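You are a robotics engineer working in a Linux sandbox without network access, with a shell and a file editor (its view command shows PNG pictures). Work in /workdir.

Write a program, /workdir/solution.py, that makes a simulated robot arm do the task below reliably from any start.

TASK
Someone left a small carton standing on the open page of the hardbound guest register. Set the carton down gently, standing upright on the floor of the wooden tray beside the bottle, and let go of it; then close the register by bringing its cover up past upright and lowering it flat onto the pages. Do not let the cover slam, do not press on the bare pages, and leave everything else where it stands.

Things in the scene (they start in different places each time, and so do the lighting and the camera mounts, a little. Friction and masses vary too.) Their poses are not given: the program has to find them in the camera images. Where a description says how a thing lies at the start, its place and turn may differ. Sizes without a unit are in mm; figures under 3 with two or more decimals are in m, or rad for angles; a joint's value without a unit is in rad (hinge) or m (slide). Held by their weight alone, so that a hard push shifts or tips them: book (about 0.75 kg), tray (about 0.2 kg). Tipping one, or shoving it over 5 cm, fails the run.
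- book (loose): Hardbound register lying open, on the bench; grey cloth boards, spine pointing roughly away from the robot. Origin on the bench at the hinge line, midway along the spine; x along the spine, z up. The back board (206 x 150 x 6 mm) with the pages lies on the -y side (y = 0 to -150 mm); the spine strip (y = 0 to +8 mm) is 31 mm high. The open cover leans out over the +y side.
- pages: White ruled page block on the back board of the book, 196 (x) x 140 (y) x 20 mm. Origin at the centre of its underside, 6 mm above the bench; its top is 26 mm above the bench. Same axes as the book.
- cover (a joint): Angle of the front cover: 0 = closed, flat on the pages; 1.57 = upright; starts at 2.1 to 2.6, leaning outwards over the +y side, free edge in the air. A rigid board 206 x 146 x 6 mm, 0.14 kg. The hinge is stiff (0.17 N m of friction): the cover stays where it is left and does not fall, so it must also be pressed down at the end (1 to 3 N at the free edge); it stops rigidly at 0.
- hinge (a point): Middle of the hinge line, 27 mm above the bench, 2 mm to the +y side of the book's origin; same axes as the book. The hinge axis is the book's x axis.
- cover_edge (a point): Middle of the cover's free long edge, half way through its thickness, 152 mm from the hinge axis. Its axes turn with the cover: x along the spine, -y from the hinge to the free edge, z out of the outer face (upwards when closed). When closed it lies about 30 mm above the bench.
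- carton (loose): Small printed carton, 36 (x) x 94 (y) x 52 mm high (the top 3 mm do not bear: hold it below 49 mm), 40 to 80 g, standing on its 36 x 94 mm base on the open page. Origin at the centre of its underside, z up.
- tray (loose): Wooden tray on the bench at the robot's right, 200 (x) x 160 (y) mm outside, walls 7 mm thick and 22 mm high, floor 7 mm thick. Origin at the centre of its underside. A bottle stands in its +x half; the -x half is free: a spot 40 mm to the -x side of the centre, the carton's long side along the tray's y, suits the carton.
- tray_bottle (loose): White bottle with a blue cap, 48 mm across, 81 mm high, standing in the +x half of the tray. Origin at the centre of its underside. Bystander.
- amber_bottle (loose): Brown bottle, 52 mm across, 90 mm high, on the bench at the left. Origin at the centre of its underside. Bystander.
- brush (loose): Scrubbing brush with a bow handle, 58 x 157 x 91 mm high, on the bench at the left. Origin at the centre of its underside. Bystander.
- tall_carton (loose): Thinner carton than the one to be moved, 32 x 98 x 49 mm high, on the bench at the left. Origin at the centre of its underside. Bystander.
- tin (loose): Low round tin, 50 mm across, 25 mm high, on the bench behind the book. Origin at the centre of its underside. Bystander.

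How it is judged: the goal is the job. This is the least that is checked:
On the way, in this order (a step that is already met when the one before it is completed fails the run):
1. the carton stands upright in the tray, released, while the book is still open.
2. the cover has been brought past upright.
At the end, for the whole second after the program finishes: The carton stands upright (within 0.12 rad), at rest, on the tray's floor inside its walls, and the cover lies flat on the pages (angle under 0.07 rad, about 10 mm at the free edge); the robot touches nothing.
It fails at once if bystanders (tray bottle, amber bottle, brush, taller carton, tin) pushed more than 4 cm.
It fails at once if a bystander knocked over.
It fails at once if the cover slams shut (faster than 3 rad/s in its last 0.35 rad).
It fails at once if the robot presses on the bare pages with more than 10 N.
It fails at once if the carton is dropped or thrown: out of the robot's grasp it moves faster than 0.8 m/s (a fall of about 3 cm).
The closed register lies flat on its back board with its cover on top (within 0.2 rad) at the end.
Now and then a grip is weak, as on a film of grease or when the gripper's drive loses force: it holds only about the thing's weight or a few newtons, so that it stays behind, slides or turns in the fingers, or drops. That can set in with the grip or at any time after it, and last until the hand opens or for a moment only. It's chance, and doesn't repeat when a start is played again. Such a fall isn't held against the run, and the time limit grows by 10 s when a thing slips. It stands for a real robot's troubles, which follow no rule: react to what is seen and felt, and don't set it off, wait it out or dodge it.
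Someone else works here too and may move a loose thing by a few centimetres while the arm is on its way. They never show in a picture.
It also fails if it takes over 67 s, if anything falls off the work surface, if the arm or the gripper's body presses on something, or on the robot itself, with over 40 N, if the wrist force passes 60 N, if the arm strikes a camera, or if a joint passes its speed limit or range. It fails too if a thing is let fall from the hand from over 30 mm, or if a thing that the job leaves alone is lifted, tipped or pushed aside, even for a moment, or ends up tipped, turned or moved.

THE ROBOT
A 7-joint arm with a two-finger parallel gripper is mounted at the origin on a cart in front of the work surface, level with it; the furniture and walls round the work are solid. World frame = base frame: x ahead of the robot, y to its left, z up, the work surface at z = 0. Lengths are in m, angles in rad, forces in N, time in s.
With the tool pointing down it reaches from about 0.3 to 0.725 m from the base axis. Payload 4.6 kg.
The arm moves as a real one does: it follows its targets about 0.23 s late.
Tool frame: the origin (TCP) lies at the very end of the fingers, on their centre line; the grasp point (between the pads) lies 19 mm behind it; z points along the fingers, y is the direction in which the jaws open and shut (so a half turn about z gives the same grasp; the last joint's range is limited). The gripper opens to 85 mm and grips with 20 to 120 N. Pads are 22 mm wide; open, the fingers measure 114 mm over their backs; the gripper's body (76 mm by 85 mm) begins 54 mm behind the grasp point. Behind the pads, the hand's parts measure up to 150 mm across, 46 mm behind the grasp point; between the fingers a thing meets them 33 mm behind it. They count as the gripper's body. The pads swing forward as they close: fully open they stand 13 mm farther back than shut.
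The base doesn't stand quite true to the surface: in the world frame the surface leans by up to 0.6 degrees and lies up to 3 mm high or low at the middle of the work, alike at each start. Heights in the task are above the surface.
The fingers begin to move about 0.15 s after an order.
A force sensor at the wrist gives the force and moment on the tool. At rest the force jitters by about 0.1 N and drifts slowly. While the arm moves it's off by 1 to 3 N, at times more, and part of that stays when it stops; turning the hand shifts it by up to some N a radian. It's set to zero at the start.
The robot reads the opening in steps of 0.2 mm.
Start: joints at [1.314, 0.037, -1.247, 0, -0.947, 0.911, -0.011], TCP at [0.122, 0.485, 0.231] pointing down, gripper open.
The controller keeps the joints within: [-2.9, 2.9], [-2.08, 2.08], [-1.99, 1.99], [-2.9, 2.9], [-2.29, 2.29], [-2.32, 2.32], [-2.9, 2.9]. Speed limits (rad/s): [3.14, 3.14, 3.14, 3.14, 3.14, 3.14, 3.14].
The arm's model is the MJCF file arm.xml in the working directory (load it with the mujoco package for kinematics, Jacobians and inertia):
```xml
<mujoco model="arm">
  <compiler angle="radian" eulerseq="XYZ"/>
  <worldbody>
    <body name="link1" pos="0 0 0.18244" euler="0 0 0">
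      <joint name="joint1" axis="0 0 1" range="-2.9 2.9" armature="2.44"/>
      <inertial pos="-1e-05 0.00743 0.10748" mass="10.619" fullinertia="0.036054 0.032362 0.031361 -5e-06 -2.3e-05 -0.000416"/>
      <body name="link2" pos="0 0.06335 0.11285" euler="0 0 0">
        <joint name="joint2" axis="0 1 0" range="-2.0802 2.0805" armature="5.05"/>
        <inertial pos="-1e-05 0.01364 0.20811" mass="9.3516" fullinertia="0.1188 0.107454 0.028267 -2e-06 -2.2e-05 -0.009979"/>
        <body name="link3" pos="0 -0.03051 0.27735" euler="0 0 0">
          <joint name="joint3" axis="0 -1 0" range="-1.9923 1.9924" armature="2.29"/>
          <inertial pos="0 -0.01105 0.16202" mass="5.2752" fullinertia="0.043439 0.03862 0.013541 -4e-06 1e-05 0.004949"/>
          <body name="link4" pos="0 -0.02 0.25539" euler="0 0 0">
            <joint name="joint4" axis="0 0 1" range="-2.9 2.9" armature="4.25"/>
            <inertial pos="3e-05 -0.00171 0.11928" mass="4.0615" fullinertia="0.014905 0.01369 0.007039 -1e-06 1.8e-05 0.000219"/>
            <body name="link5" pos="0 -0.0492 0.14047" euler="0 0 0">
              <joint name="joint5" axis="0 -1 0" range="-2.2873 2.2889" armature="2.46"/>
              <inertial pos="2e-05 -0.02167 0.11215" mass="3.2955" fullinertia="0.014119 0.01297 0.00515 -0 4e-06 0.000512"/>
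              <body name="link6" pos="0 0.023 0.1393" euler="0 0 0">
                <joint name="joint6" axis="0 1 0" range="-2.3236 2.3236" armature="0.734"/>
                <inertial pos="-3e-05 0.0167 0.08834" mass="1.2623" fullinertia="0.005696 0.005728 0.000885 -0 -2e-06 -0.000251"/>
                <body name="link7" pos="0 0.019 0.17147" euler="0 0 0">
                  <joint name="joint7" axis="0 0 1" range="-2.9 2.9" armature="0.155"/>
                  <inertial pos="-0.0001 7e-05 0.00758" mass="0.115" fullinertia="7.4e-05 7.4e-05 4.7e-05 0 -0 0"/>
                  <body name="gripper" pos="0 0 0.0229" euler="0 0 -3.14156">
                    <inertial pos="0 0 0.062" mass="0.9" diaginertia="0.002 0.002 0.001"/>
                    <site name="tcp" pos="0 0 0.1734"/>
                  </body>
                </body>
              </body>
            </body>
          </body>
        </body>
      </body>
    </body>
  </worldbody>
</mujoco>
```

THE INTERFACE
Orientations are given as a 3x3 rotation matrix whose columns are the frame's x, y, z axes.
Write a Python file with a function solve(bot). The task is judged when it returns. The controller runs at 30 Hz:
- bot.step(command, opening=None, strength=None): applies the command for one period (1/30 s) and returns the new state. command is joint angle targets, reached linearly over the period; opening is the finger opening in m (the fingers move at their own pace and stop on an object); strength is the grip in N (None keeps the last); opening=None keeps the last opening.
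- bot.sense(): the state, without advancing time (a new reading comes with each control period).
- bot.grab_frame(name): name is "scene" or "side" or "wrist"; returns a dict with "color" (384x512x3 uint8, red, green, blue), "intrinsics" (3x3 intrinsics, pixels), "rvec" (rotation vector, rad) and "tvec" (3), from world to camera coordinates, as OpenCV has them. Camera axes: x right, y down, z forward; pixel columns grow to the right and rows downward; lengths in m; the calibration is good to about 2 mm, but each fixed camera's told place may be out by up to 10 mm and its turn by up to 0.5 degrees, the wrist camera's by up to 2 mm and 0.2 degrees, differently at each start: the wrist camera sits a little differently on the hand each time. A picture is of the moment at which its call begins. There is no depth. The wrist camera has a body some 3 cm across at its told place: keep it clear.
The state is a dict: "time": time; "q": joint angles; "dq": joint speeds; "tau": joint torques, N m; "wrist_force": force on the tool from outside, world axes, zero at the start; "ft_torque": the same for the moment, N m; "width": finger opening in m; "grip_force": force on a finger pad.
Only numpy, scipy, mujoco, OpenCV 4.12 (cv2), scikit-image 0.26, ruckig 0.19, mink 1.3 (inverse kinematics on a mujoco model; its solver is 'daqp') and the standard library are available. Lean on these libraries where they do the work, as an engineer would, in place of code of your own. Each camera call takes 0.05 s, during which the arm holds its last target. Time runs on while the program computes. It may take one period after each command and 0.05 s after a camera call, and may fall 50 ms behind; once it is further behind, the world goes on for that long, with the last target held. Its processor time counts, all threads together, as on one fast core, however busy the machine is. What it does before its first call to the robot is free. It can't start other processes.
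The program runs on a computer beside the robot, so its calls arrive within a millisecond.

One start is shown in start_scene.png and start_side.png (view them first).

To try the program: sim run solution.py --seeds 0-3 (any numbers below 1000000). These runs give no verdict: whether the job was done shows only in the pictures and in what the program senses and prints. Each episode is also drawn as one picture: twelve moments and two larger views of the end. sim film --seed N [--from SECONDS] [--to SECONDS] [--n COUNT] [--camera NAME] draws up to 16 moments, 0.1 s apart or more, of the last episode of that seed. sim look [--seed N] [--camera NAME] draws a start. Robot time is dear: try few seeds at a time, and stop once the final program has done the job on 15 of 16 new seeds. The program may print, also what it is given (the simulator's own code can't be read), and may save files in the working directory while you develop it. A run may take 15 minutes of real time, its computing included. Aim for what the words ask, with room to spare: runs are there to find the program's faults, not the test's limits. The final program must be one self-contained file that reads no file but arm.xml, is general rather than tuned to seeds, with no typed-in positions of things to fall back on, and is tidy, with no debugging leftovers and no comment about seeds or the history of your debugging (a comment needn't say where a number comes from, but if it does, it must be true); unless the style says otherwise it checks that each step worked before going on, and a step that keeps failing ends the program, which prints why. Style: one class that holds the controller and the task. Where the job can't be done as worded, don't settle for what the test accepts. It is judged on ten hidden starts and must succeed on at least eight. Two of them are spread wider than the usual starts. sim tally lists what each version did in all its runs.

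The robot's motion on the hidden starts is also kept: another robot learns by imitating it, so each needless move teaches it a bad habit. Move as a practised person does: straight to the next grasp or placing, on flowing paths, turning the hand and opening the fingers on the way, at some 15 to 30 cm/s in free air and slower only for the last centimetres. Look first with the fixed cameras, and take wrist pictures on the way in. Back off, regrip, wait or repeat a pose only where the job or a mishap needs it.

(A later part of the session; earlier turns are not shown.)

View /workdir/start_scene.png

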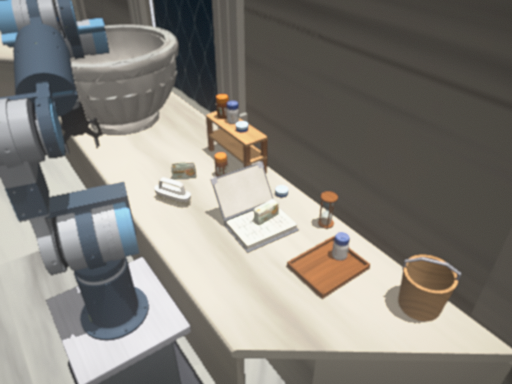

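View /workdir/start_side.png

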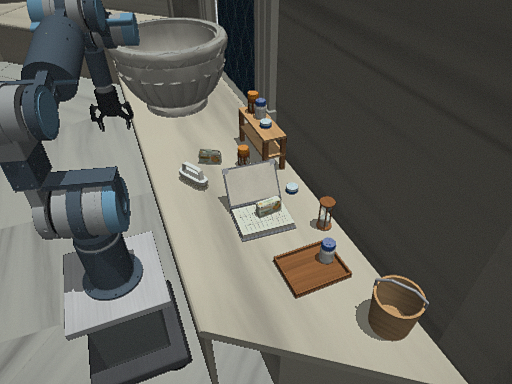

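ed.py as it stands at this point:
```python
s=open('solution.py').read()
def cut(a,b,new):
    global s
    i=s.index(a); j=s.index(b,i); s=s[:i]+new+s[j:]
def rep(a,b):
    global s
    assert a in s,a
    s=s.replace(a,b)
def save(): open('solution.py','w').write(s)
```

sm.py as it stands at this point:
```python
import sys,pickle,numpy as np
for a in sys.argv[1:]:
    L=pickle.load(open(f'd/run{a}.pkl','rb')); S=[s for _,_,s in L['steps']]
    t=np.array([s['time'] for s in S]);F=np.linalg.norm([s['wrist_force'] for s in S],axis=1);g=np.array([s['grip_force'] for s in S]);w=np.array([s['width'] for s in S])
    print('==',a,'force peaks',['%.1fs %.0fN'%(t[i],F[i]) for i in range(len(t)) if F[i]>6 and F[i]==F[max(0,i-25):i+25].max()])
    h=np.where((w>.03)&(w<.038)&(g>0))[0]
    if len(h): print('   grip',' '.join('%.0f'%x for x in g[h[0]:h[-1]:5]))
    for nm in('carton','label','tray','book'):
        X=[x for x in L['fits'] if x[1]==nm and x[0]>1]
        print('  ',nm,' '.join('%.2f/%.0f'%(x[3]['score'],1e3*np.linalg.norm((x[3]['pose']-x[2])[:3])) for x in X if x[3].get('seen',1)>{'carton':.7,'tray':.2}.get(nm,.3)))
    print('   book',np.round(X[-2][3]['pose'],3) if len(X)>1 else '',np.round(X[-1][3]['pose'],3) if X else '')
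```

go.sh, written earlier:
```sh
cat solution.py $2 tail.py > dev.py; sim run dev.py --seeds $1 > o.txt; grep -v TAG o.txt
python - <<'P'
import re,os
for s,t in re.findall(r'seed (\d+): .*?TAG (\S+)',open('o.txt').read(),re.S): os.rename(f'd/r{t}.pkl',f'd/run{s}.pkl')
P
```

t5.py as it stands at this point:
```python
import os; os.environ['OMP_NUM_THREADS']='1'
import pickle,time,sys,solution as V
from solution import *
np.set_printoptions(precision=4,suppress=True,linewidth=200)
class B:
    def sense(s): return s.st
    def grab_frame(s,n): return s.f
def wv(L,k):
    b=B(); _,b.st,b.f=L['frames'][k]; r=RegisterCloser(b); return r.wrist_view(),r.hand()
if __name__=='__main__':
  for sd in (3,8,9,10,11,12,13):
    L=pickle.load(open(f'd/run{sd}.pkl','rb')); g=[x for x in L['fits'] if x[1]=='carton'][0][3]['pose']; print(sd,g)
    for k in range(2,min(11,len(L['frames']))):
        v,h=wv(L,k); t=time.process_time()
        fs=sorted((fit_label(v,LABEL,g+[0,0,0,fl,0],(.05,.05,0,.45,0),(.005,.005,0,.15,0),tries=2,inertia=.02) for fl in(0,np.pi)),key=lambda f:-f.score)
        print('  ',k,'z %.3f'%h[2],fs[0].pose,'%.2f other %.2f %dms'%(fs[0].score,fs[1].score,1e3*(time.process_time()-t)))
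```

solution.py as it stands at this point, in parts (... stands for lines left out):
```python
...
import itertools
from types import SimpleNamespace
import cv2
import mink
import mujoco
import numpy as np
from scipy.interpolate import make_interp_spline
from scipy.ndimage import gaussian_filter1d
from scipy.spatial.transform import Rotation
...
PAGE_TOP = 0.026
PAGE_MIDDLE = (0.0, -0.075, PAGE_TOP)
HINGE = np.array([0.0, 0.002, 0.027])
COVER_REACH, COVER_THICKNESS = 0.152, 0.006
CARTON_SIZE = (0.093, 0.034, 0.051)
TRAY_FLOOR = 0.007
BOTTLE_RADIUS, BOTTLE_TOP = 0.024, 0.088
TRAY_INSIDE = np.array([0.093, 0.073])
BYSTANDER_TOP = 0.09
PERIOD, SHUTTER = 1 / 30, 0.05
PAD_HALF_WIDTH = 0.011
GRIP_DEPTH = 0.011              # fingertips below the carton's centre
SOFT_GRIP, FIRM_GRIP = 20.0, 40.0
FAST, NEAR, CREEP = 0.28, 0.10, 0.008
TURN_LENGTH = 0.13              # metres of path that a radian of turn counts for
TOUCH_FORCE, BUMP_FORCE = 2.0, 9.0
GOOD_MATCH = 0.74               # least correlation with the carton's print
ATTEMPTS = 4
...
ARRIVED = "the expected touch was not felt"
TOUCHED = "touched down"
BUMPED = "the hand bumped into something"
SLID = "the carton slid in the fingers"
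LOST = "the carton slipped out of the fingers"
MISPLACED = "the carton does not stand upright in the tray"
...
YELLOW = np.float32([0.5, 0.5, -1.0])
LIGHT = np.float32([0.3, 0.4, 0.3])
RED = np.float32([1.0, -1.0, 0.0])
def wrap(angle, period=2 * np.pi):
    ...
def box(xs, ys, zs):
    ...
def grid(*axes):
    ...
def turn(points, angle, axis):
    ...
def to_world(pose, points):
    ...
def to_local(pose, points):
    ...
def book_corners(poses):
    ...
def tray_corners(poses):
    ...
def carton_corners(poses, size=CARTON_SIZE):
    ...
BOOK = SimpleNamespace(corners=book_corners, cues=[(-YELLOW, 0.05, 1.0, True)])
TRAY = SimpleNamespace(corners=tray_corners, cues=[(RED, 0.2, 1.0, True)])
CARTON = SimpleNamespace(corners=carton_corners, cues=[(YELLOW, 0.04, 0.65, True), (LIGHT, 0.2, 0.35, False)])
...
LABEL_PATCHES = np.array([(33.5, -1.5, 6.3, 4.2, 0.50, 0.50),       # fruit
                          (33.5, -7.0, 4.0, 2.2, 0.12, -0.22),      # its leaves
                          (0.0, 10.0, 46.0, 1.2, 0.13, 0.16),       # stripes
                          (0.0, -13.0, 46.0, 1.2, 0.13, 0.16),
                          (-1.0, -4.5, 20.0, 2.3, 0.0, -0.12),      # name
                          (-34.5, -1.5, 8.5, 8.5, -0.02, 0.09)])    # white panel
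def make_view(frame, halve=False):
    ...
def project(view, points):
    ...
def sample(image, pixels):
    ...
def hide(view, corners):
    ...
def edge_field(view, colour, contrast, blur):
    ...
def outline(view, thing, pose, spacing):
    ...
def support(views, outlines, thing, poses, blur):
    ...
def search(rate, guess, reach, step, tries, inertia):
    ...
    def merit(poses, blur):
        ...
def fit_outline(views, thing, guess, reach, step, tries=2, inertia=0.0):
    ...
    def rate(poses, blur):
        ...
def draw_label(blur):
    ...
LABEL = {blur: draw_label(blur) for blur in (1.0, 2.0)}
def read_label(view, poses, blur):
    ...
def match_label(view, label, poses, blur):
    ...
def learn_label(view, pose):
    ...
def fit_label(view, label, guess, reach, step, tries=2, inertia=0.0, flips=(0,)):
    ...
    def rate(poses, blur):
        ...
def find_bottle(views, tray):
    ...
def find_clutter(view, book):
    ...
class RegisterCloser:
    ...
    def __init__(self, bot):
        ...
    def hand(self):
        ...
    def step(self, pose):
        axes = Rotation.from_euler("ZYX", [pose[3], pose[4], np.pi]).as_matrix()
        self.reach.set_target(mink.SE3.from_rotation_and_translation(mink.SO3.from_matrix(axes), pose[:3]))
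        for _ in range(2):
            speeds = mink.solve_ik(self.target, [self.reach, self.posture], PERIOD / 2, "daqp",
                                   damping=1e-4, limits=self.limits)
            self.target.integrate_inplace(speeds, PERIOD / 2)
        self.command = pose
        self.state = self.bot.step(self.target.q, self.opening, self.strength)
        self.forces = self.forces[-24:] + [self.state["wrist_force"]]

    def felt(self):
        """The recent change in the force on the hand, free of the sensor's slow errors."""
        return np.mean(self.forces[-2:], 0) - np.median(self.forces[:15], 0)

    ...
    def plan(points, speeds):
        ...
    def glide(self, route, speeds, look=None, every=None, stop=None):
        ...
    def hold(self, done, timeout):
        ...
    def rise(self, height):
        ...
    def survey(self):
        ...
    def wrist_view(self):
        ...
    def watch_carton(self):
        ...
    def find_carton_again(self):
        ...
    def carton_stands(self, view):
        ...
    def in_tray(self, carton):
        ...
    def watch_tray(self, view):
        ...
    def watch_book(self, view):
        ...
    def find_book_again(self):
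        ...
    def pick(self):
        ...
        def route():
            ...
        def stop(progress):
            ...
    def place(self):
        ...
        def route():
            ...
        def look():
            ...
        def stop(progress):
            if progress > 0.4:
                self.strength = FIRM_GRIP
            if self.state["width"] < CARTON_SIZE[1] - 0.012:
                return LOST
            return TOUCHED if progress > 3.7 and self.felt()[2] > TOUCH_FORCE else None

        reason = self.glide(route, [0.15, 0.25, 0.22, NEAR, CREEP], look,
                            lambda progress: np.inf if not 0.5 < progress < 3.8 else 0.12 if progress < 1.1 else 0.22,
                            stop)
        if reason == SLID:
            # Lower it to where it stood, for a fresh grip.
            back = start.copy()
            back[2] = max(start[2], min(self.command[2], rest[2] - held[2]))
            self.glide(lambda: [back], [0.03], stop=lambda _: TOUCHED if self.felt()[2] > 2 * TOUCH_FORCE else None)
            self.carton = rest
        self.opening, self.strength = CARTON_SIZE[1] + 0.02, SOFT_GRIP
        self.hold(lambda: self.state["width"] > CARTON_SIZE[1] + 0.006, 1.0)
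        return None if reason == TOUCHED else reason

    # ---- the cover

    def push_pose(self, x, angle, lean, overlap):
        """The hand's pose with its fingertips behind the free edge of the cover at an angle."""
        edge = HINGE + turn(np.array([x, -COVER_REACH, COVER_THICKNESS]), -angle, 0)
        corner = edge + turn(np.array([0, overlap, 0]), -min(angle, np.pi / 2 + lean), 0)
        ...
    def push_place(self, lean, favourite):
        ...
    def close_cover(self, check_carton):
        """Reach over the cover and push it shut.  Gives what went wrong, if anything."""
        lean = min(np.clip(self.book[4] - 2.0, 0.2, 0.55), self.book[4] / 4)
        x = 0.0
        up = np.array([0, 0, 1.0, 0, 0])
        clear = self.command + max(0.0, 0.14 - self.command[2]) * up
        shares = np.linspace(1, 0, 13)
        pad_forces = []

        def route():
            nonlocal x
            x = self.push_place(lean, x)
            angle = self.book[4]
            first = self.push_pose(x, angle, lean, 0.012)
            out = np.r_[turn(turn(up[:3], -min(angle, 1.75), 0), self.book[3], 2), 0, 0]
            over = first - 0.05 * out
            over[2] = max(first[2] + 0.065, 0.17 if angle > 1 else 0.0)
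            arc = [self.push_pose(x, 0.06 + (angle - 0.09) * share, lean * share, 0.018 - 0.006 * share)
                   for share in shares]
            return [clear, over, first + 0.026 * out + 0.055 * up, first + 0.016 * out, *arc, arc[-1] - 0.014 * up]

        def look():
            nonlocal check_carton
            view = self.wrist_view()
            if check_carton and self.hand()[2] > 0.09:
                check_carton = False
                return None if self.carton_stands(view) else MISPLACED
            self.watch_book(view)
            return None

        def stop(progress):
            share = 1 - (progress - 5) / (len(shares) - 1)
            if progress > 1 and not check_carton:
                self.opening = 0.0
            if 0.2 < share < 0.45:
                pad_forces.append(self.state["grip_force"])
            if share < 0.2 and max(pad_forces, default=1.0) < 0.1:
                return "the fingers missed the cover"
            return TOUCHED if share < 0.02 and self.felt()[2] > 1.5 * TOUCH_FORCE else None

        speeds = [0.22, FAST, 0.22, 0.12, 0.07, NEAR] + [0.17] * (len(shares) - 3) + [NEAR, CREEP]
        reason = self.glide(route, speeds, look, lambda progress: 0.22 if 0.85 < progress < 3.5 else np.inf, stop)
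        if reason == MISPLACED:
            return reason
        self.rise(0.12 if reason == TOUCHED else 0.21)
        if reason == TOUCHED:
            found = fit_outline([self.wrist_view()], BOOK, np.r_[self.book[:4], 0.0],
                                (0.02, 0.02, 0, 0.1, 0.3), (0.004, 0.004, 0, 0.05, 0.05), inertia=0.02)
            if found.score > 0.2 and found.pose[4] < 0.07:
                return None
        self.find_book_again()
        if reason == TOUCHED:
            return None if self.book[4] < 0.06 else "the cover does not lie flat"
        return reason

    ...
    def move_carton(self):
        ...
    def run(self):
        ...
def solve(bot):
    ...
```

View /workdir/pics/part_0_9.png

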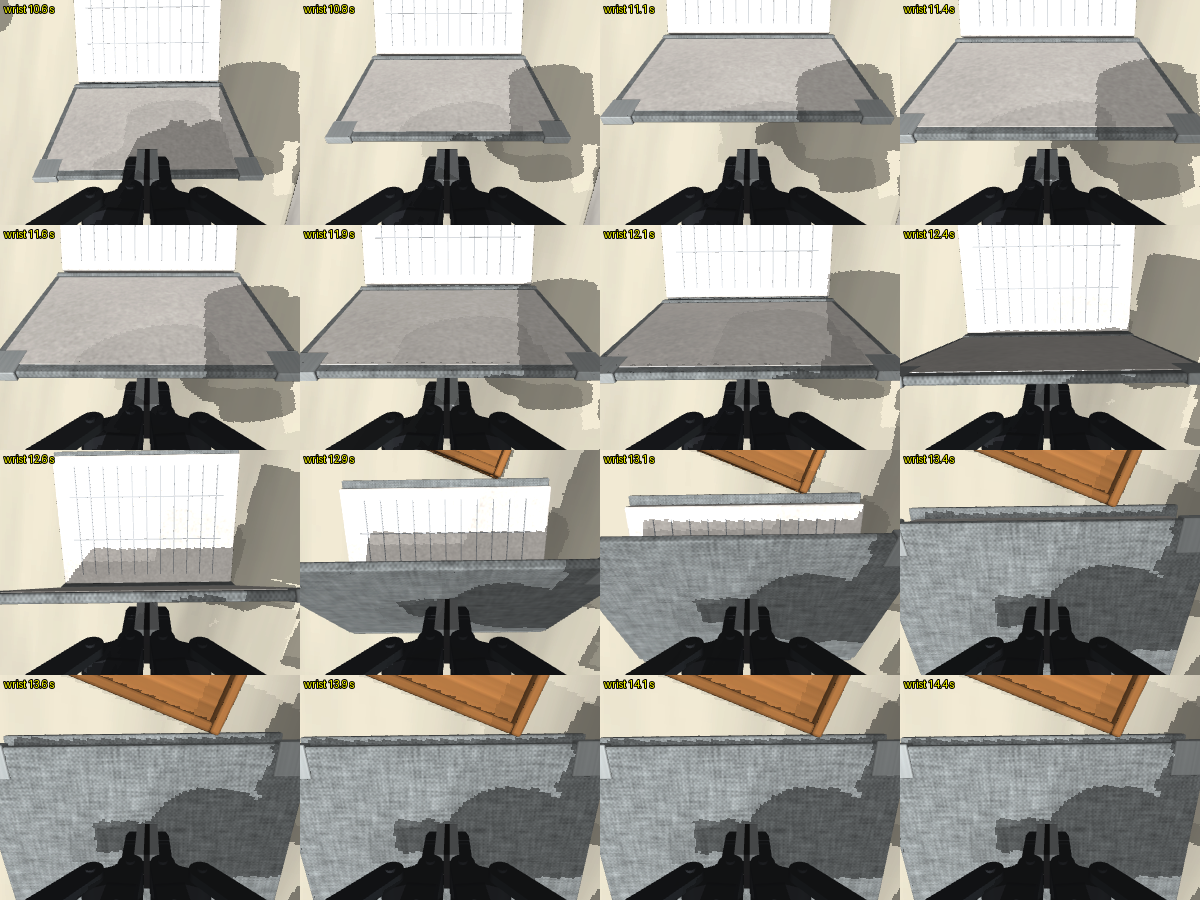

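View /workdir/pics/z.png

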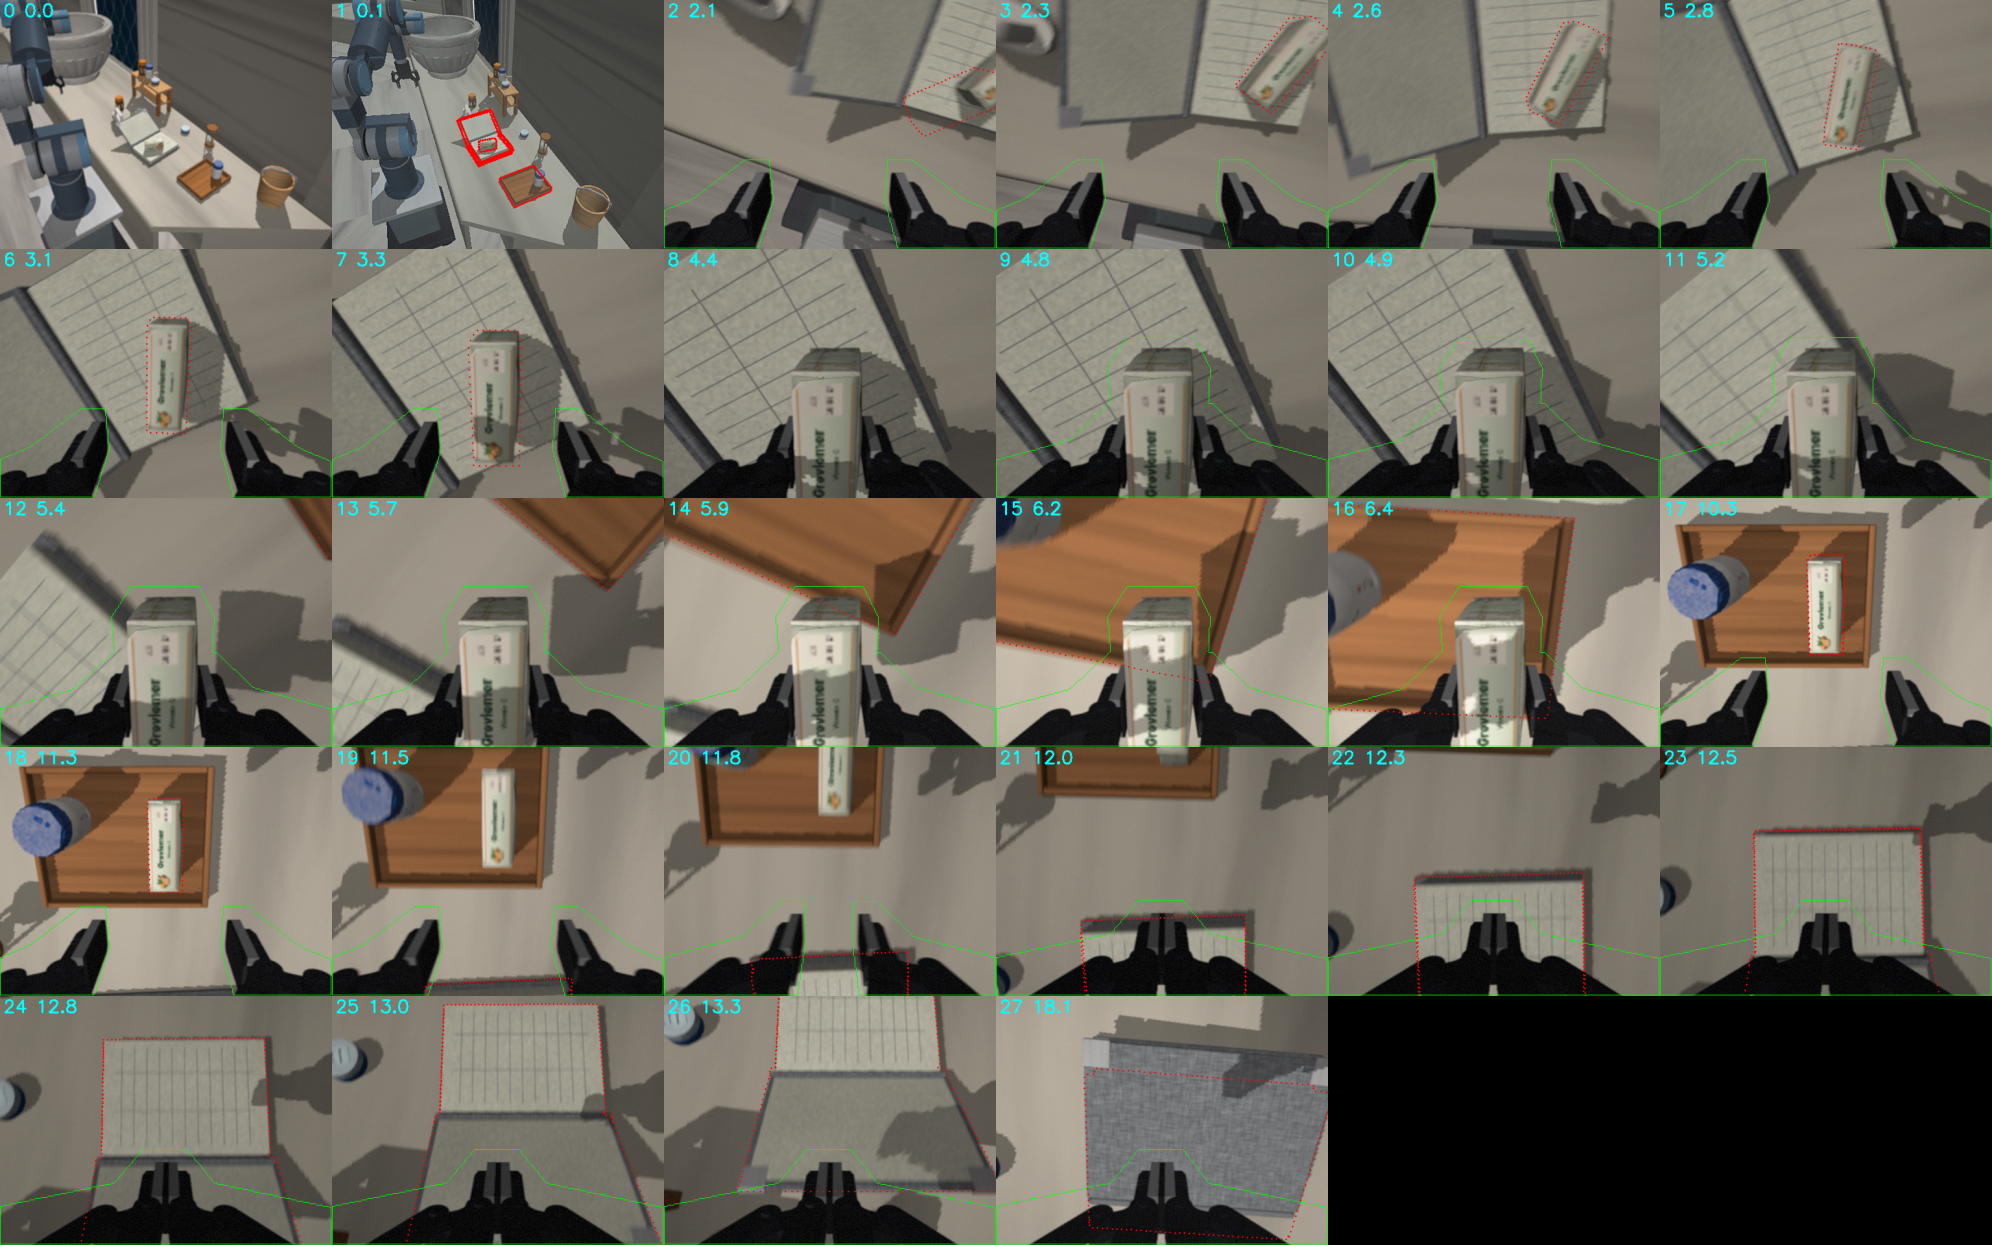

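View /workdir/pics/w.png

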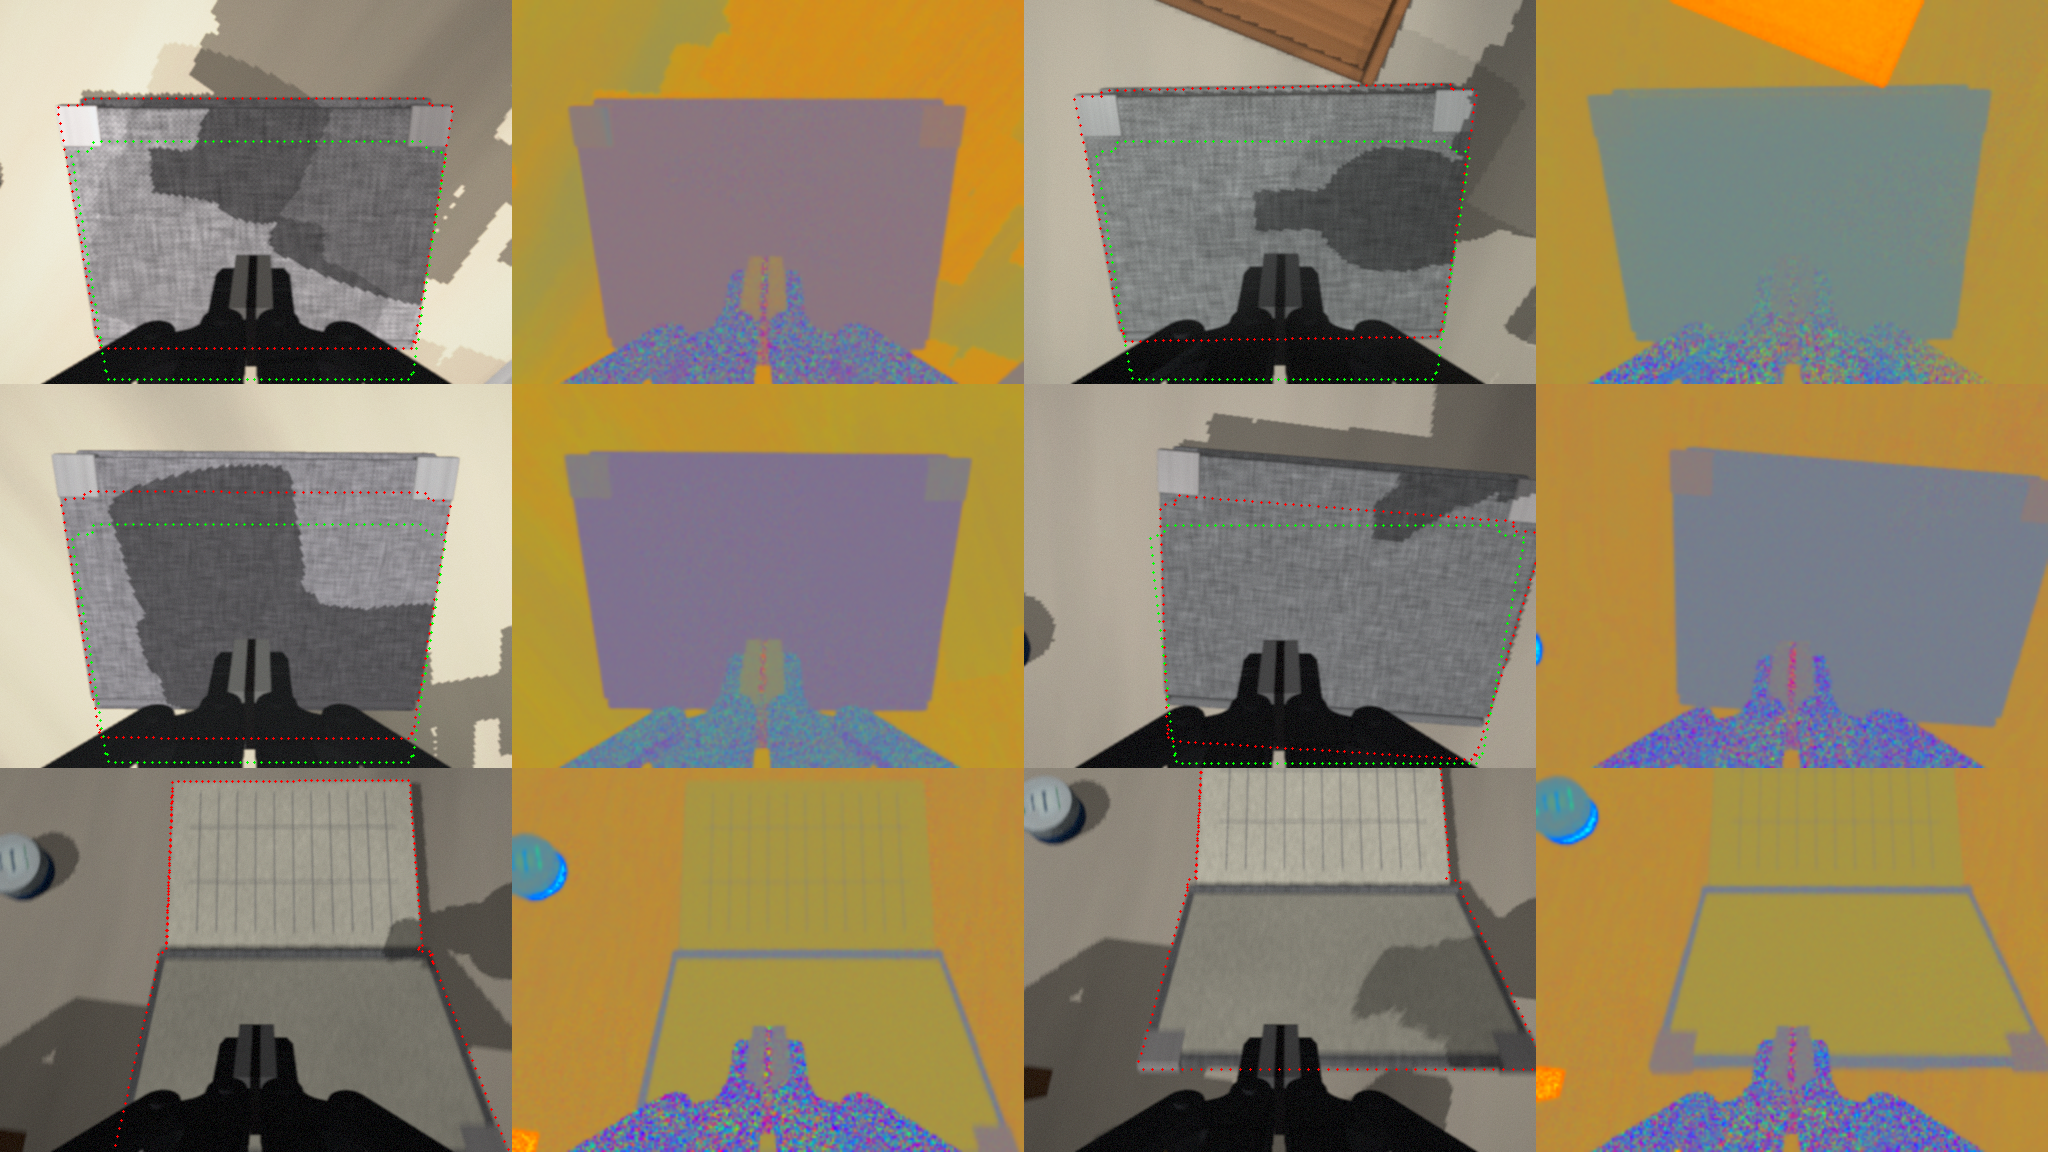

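```bash
cd /workdir; cat > t6.py <<'E'
from t5 import *
BL=np.float32([-1,0,1]);B2=np.float32([-1,.4,.6])
for sd in (3,8,9,10,11):
    L=pickle.load(open(f'd/run{sd}.pkl','rb')); X=[x for x in L['fits'] if x[1]=='book']; g=(X[1][3]['pose']+X[2][3]['pose'])/2; print(sd,g)
    for x in X[3:]:
        if x[3]['seen']<.3 or x[2][4]<1: continue
        o=''
        for cues in ([(-YELLOW,.05,1,True)],[(BL,.05,1,True)],[(BL,.05,.75,True),(LIGHT,.2,.25,False)]):
            BOOK.cues=cues; v,h=wv(L,x[0]); f=fit_outline([v],BOOK,g+[.02,-.025,0,.1,0],(.05,.05,0,.24,.24),(.007,.007,0,.06,.08),inertia=.02)
            o+='%s %.2f | '%(np.round(f.pose[[0,1,3,4]],3),f.score)
        print('  ',o,'%.2f'%f.seen)
E
python t6.py
python - <<'E'
from ed import *
cut("            arc = [self","        def look",'''            angles = 0.06 + (angle - 0.09) * shares
            # The pads slide outwards on the cover until it is nearly upright and inwards
            # from there on, so that their friction never adds to the shove on the book.
            overlaps = 0.007 + np.maximum(0.01 * (angles - 1.75), 0.008 * (1.75 - angles))
            arc = [self.push_pose(x, *row) for row in zip(angles, lean * shares, overlaps)]
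            return [clear, over, first + 0.026 * out + 0.055 * up, first + 0.016 * out, *arc, arc[-1] - 0.014 * up]

''')
rep("first = self.push_pose(x, angle, lean, 0.012)","first = self.push_pose(x, angle, lean, 0.015)")
rep("[0.22, FAST, 0.22, 0.12, 0.07, NEAR] + [0.17] * (len(shares) - 3) + [NEAR, CREEP]","[0.22, FAST, 0.22, 0.12, 0.07, *np.interp(self.book[4] * shares[1:-1], (0.9, 1.4), (0.15, 0.08)),\n                  NEAR, CREEP]")
rep("(0.02, 0.02, 0, 0.1, 0.3), (0.004, 0.004, 0, 0.05, 0.05)","(0.05, 0.05, 0, 0.15, 0.2), (0.005, 0.005, 0, 0.05, 0.1)")
rep("self.forces[-24:]","self.forces[-14:]");rep("self.forces[:15]","self.forces[:9]")
rep("2.0, 9.0","1.2, 9.0");rep("1.5 * TOUCH","2 * TOUCH")
rep("        return None if reason == TOUCHED else reason\n","        # A weak grip lets the carton touch down unfelt; the next picture tells.\n        return None if reason in (TOUCHED, ARRIVED) else reason\n")
rep("self.felt()[2] > 2 * TOUCH_FORCE else None)","self.felt()[2] > 3 * TOUCH_FORCE else None)")
rep("progress > 3.7 and self.felt()[2] > TOUCH_FORCE","progress > 3.7 and self.felt()[2] > TOUCH_FORCE * (1 if progress > 4.2 else 2.5)")
save()
E
bash go.sh 9-13; python sm.py 9 10 11 12 13; sim tally | tail -2
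```

```text
3 [0.5211 0.1004 0.     0.1243 2.5204]
   [0.517 0.101 0.125 2.535] 0.45 | [0.518 0.101 0.125 2.527] 0.53 | [0.518 0.101 0.124 2.52 ] 0.51 |  0.42
   [0.518 0.1   0.118 2.406] 0.44 | [0.518 0.1   0.119 2.446] 0.53 | [0.519 0.1   0.118 2.543] 0.51 |  0.61
   [0.518 0.102 0.118 2.438] 0.35 | [0.518 0.102 0.114 2.414] 0.46 | [0.518 0.103 0.12  2.416] 0.46 |  0.64
   [0.518 0.1   0.12  2.464] 0.41 | [0.518 0.099 0.119 2.471] 0.49 | [0.518 0.1   0.122 2.461] 0.51 |  0.55
   [0.518 0.099 0.118 2.464] 0.47 | [0.518 0.1   0.116 2.461] 0.55 | [0.518 0.1   0.119 2.458] 0.52 |  0.62
   [0.517 0.1   0.118 2.455] 0.49 | [0.517 0.1   0.119 2.457] 0.55 | [0.517 0.1   0.117 2.458] 0.53 |  0.61
8 [0.3779 0.1967 0.     0.6201 2.1237]
   [0.371 0.207 0.611 2.137] 0.69 | [0.371 0.207 0.611 2.115] 0.71 | [0.372 0.207 0.607 2.128] 0.63 |  0.31
   [0.372 0.206 0.604 2.068] 0.65 | [0.371 0.206 0.606 2.015] 0.67 | [0.372 0.206 0.605 2.082] 0.60 |  0.47
   [0.372 0.204 0.601 2.153] 0.59 | [0.371 0.204 0.603 2.132] 0.62 | [0.372 0.204 0.603 2.155] 0.55 |  0.70
   [0.371 0.206 0.605 2.121] 0.56 | [0.37  0.206 0.6   2.129] 0.61 | [0.37  0.206 0.601 2.131] 0.55 |  0.50
   [0.371 0.204 0.605 2.143] 0.52 | [0.369 0.206 0.607 2.116] 0.53 | [0.371 0.204 0.602 2.143] 0.52 |  0.55
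9 [0.46   0.0126 0.     0.1855 2.0619]
   [0.463 0.002 0.165 2.064] 0.52 | [0.462 0.002 0.166 2.016] 0.56 | [0.463 0.002 0.169 2.066] 0.53 |  0.49
   [0.463 0.    0.17  2.001] 0.50 | [0.463 0.    0.169 2.032] 0.53 | [0.463 0.    0.171 2.068] 0.50 |  0.66
   [ 0.463 -0.     0.164  2.109] 0.51 | [ 0.463 -0.     0.164  2.108] 0.55 | [ 0.463 -0.001  0.162  2.115] 0.50 |  0.78
   [0.462 0.001 0.164 2.103] 0.52 | [0.462 0.001 0.164 2.101] 0.56 | [0.462 0.001 0.164 2.102] 0.53 |  0.60
   [0.461 0.002 0.162 2.088] 0.53 | [0.461 0.002 0.161 2.09 ] 0.57 | [0.462 0.002 0.166 2.086] 0.54 |  0.55
10 [ 0.4546  0.0011  0.     -0.4907  2.1417]
   [ 0.45  -0.016 -0.497  2.248] 0.66 | [ 0.45  -0.016 -0.497  2.216] 0.66 | [ 0.45  -0.016 -0.497  2.247] 0.63 |  0.52
   [ 0.475  0.02  -0.513  2.17 ] 0.25 | [ 0.475  0.02  -0.512  2.154] 0.27 | [ 0.475  0.02  -0.511  2.146] 0.25 |  0.70
   [ 0.449 -0.016 -0.498  2.31 ] 0.45 | [ 0.45  -0.016 -0.496  2.306] 0.43 | [ 0.449 -0.016 -0.499  2.312] 0.43 |  0.51
   [ 0.45  -0.016 -0.495  2.303] 0.56 | [ 0.45  -0.016 -0.495  2.303] 0.57 | [ 0.449 -0.016 -0.495  2.303] 0.55 |  0.49
11 [0.4638 0.1511 0.     0.121  2.5572]
   [0.468 0.153 0.113 2.556] 0.38 | [0.468 0.153 0.113 2.551] 0.47 | [0.468 0.153 0.115 2.545] 0.49 |  0.38
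   [0.467 0.15  0.117 2.555] 0.31 | [0.467 0.15  0.117 2.565] 0.40 | [0.467 0.149 0.115 2.566] 0.43 |  0.62
   [0.466 0.153 0.116 2.558] 0.23 | [0.466 0.153 0.114 2.564] 0.35 | [0.466 0.154 0.113 2.545] 0.38 |  0.62
   [0.466 0.153 0.117 2.577] 0.28 | [0.466 0.152 0.112 2.56 ] 0.39 | [0.466 0.153 0.113 2.558] 0.40 |  0.71
   [0.467 0.146 0.115 2.606] 0.38 | [0.467 0.147 0.113 2.599] 0.47 | [0.466 0.147 0.113 2.605] 0.47 |  0.55
seed 9: ran (16.47 s, 0.25 s of it while the program computed)
  peaks (forces smoothed over 0.04 s; joint_speed as a share of its limit): {'wrist_N': 11.75, 'joint_speed': 0.42}
  printed:
    Done: the carton stands in the tray and the register is closed.
seed 10: ran (16.71 s, 0.24 s of it while the program computed)
  peaks (forces smoothed over 0.04 s; joint_speed as a share of its limit): {'wrist_N': 14.53, 'joint_speed': 0.31}
  printed:
    Done: the carton stands in the tray and the register is closed.
seed 11: stopped at 9.41 s: the program stopped with an error, or used up its computing time (9.41 s, 0.24 s of it while the program computed)
  peaks (forces smoothed over 0.04 s; joint_speed as a share of its limit): {'wrist_N': 9.9, 'joint_speed': 0.22}
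  printed:
    Traceback (most recent call last):
      File "/workdir/dev.py", line 799, in solve
        try: _solve(_B(bot))
             ~~~~~~^^^^^^^^^
      File "/workdir/dev.py", line 776, in solve
        RegisterCloser(bot).run()
        ~~~~~~~~~~~~~~~~~~~~~~~^^
      File "/workdir/dev.py", line 760, in run
        trouble = self.close_cover(check_carton=just_placed)
      File "/workdir/dev.py", line 736, in close_cover
        self.find_book_again()
        ~~~~~~~~~~~~~~~~~~~~^^
      File "/workdir/dev.py", line 546, in find_book_again
        books = [fit_outline([make_view(self.bot.grab_frame(name))], BOOK, np.r_[self.book[:4], 1.4],
                 ~~~~~~~~~~~^^^^^^^^^^^^^^^^^^^^^^^^^^^^^^^^^^^^^^^^^^^^^^^^^^^^^^^^^^^^^^^^^^^^^^^^^
      File "/workdir/dev.py", line 791, in g
        t=time.process_time(); r=fn(*a,**k)
                                 ~~^^^^^^^^
      File "/workdir/dev.py", line 247, in fit_outline
        pose = search(rate, guess, reach, step, tries, inertia)
      File "/workdir/dev.py", line 224, in search
        scores = np.concatenate([merit(group, 2.0) for group in groups])
                                 ~~~~~^^^^^^^^^^^^
      File "/workdir/dev.py", line 218, in merit
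        return rate(poses, blur) - inertia * change
               ~~~~^^^^^^^^^^^^^
      File "/workdir/dev.py", line 245, in rate
        return support(views, outlines, thing, poses, blur)
      File "/workdir/dev.py", line 201, in support
        vectors = sample(edge_field(view, colour, contrast, blur), pixels)
      File "/workdir/dev.py", line 146, in sample
        return cv2.remap(image, np.ascontiguousarray(pixels), None, cv2.INTER_LINEAR)
               ~~~~~~~~~^^^^^^^^^^^^^^^^^^^^^^^^^^^^^^^^^^^^^^^^^^^^^^^^^^^^^^^^^^^^^
    cv2.error: OpenCV(4.12.0) /io/opencv/modules/imgproc/src/imgwarp.cpp:1713: error: (-215:Assertion failed) dst.cols < SHRT_MAX && dst.rows < SHRT_MAX && src.cols < SHRT_MAX && src.rows < SHRT_MAX in function 'remap'
    
seed 12: ran (17.68 s, 0.25 s of it while the program computed)
  peaks (forces smoothed over 0.04 s; joint_speed as a share of its limit): {'wrist_N': 13.73, 'joint_speed': 0.36}
  printed:
    Done: the carton stands in the tray and the register is closed.
seed 13: stopped at 9.73 s: the program stopped with an error, or used up its computing time (9.73 s, 0.25 s of it while the program computed)
  peaks (forces smoothed over 0.04 s; joint_speed as a share of its limit): {'wrist_N': 9.35, 'joint_speed': 0.28}
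  printed:
    Traceback (most recent call last):
      File "/workdir/dev.py", line 799, in solve
        try: _solve(_B(bot))
             ~~~~~~^^^^^^^^^
      File "/workdir/dev.py", line 776, in solve
        RegisterCloser(bot).run()
        ~~~~~~~~~~~~~~~~~~~~~~~^^
      File "/workdir/dev.py", line 760, in run
        trouble = self.close_cover(check_carton=just_placed)
      File "/workdir/dev.py", line 736, in close_cover
        self.find_book_again()
        ~~~~~~~~~~~~~~~~~~~~^^
      File "/workdir/dev.py", line 546, in find_book_again
        books = [fit_outline([make_view(self.bot.grab_frame(name))], BOOK, np.r_[self.book[:4], 1.4],
                 ~~~~~~~~~~~^^^^^^^^^^^^^^^^^^^^^^^^^^^^^^^^^^^^^^^^^^^^^^^^^^^^^^^^^^^^^^^^^^^^^^^^^
      File "/workdir/dev.py", line 791, in g
        t=time.process_time(); r=fn(*a,**k)
                                 ~~^^^^^^^^
      File "/workdir/dev.py", line 247, in fit_outline
        pose = search(rate, guess, reach, step, tries, inertia)
      File "/workdir/dev.py", line 224, in search
        scores = np.concatenate([merit(group, 2.0) for group in groups])
                                 ~~~~~^^^^^^^^^^^^
      File "/workdir/dev.py", line 218, in merit
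        return rate(poses, blur) - inertia * change
               ~~~~^^^^^^^^^^^^^
      File "/workdir/dev.py", line 245, in rate
        return support(views, outlines, thing, poses, blur)
      File "/workdir/dev.py", line 201, in support
        vectors = sample(edge_field(view, colour, contrast, blur), pixels)
      File "/workdir/dev.py", line 146, in sample
        return cv2.remap(image, np.ascontiguousarray(pixels), None, cv2.INTER_LINEAR)
               ~~~~~~~~~^^^^^^^^^^^^^^^^^^^^^^^^^^^^^^^^^^^^^^^^^^^^^^^^^^^^^^^^^^^^^
    cv2.error: OpenCV(4.12.0) /io/opencv/modules/imgproc/src/imgwarp.cpp:1713: error: (-215:Assertion failed) dst.cols < SHRT_MAX && dst.rows < SHRT_MAX && src.cols < SHRT_MAX && src.rows < SHRT_MAX in function 'remap'
    
seed 9 drawn, picture: /workdir/pics/film_51_9.png
seed 10 drawn, picture: /workdir/pics/film_51_10.png
seed 11 drawn, picture: /workdir/pics/film_51_11.png
seed 12 drawn, picture: /workdir/pics/film_51_12.png
seed 13 drawn, picture: /workdir/pics/film_51_13.png
5 run
== 9 force peaks ['8.3s 10N', '14.8s 14N']
   grip 4 20 43 43 43 43 43 43 43 43 43 43 43 43 43 43 43 43 43 44
   carton 
   label 0.47/30 0.86/17 0.87/1 0.86/1 0.87/1 0.88/1 0.83/9
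   tray 0.51/18 0.51/2 0.49/4 0.46/1 0.48/1 0.51/1
   book 0.52/11 0.50/2 0.48/1 0.53/1 0.55/1 0.58/5
   book [ 0.461 -0.     0.     0.163  2.106] [ 0.464 -0.004  0.     0.17   0.039]
== 10 force peaks ['8.2s 7N', '15.1s 15N']
   grip 1 20 43 43 43 43 43 43 43 43 43 43 43 43 43 43 43 43 43
   carton 
   label 0.52/24 0.91/18 0.91/1 0.93/1 0.93/1 0.92/0 0.91/10
   tray 0.56/16 0.56/1 0.50/1 0.57/1
   book 0.64/18 0.45/3 0.46/2 0.57/1 0.65/5
   book [ 0.45  -0.016  0.    -0.497  2.301] [ 0.449 -0.02   0.    -0.497  0.021]
== 11 force peaks ['7.8s 11N']
   grip 3 20 43 43 43 43 43 43 43 43 43 43 43 43 43 43 43 43 44
   carton 
   label 0.62/59 0.93/14 0.93/1 0.93/2 0.93/2 0.92/1
   tray 0.48/9 0.48/1 0.50/3 0.53/2
   book 
   book  
== 12 force peaks ['8.3s 8N', '16.0s 14N']
   grip 1 20 43 43 43 43 43 43 43 43 43 43 43 43 43 43 43 43 43 44
   carton 
   label 0.52/38 0.87/9 0.85/2 0.92/1 0.93/1 0.92/0 0.90/9
   tray 0.57/5 0.54/1 0.51/0 0.58/2
   book 0.65/4 0.55/4 0.49/3 0.53/1 0.52/4 0.53/2 0.56/5
   book [ 0.444  0.015  0.    -0.106  2.536] [ 0.445  0.01   0.    -0.107  0.035]
== 13 force peaks ['8.1s 10N']
   grip 0 20 43 43 43 43 43 43 43 43 43 43 43 43 43 43 43 43 43 43 43 44
   carton 
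   label 0.78/11 0.93/2 0.93/1 0.93/1 0.93/0 0.92/0
   tray 0.52/6 0.54/1 0.52/1 0.51/2
   book 
   book  
version 6, dev.py: 5 runs, on seeds 9-13; peak wrist force 14 N, highest fall 0 mm, largest shift of a thing to be left alone 0 mm
The program as it stands hasn't run.
```

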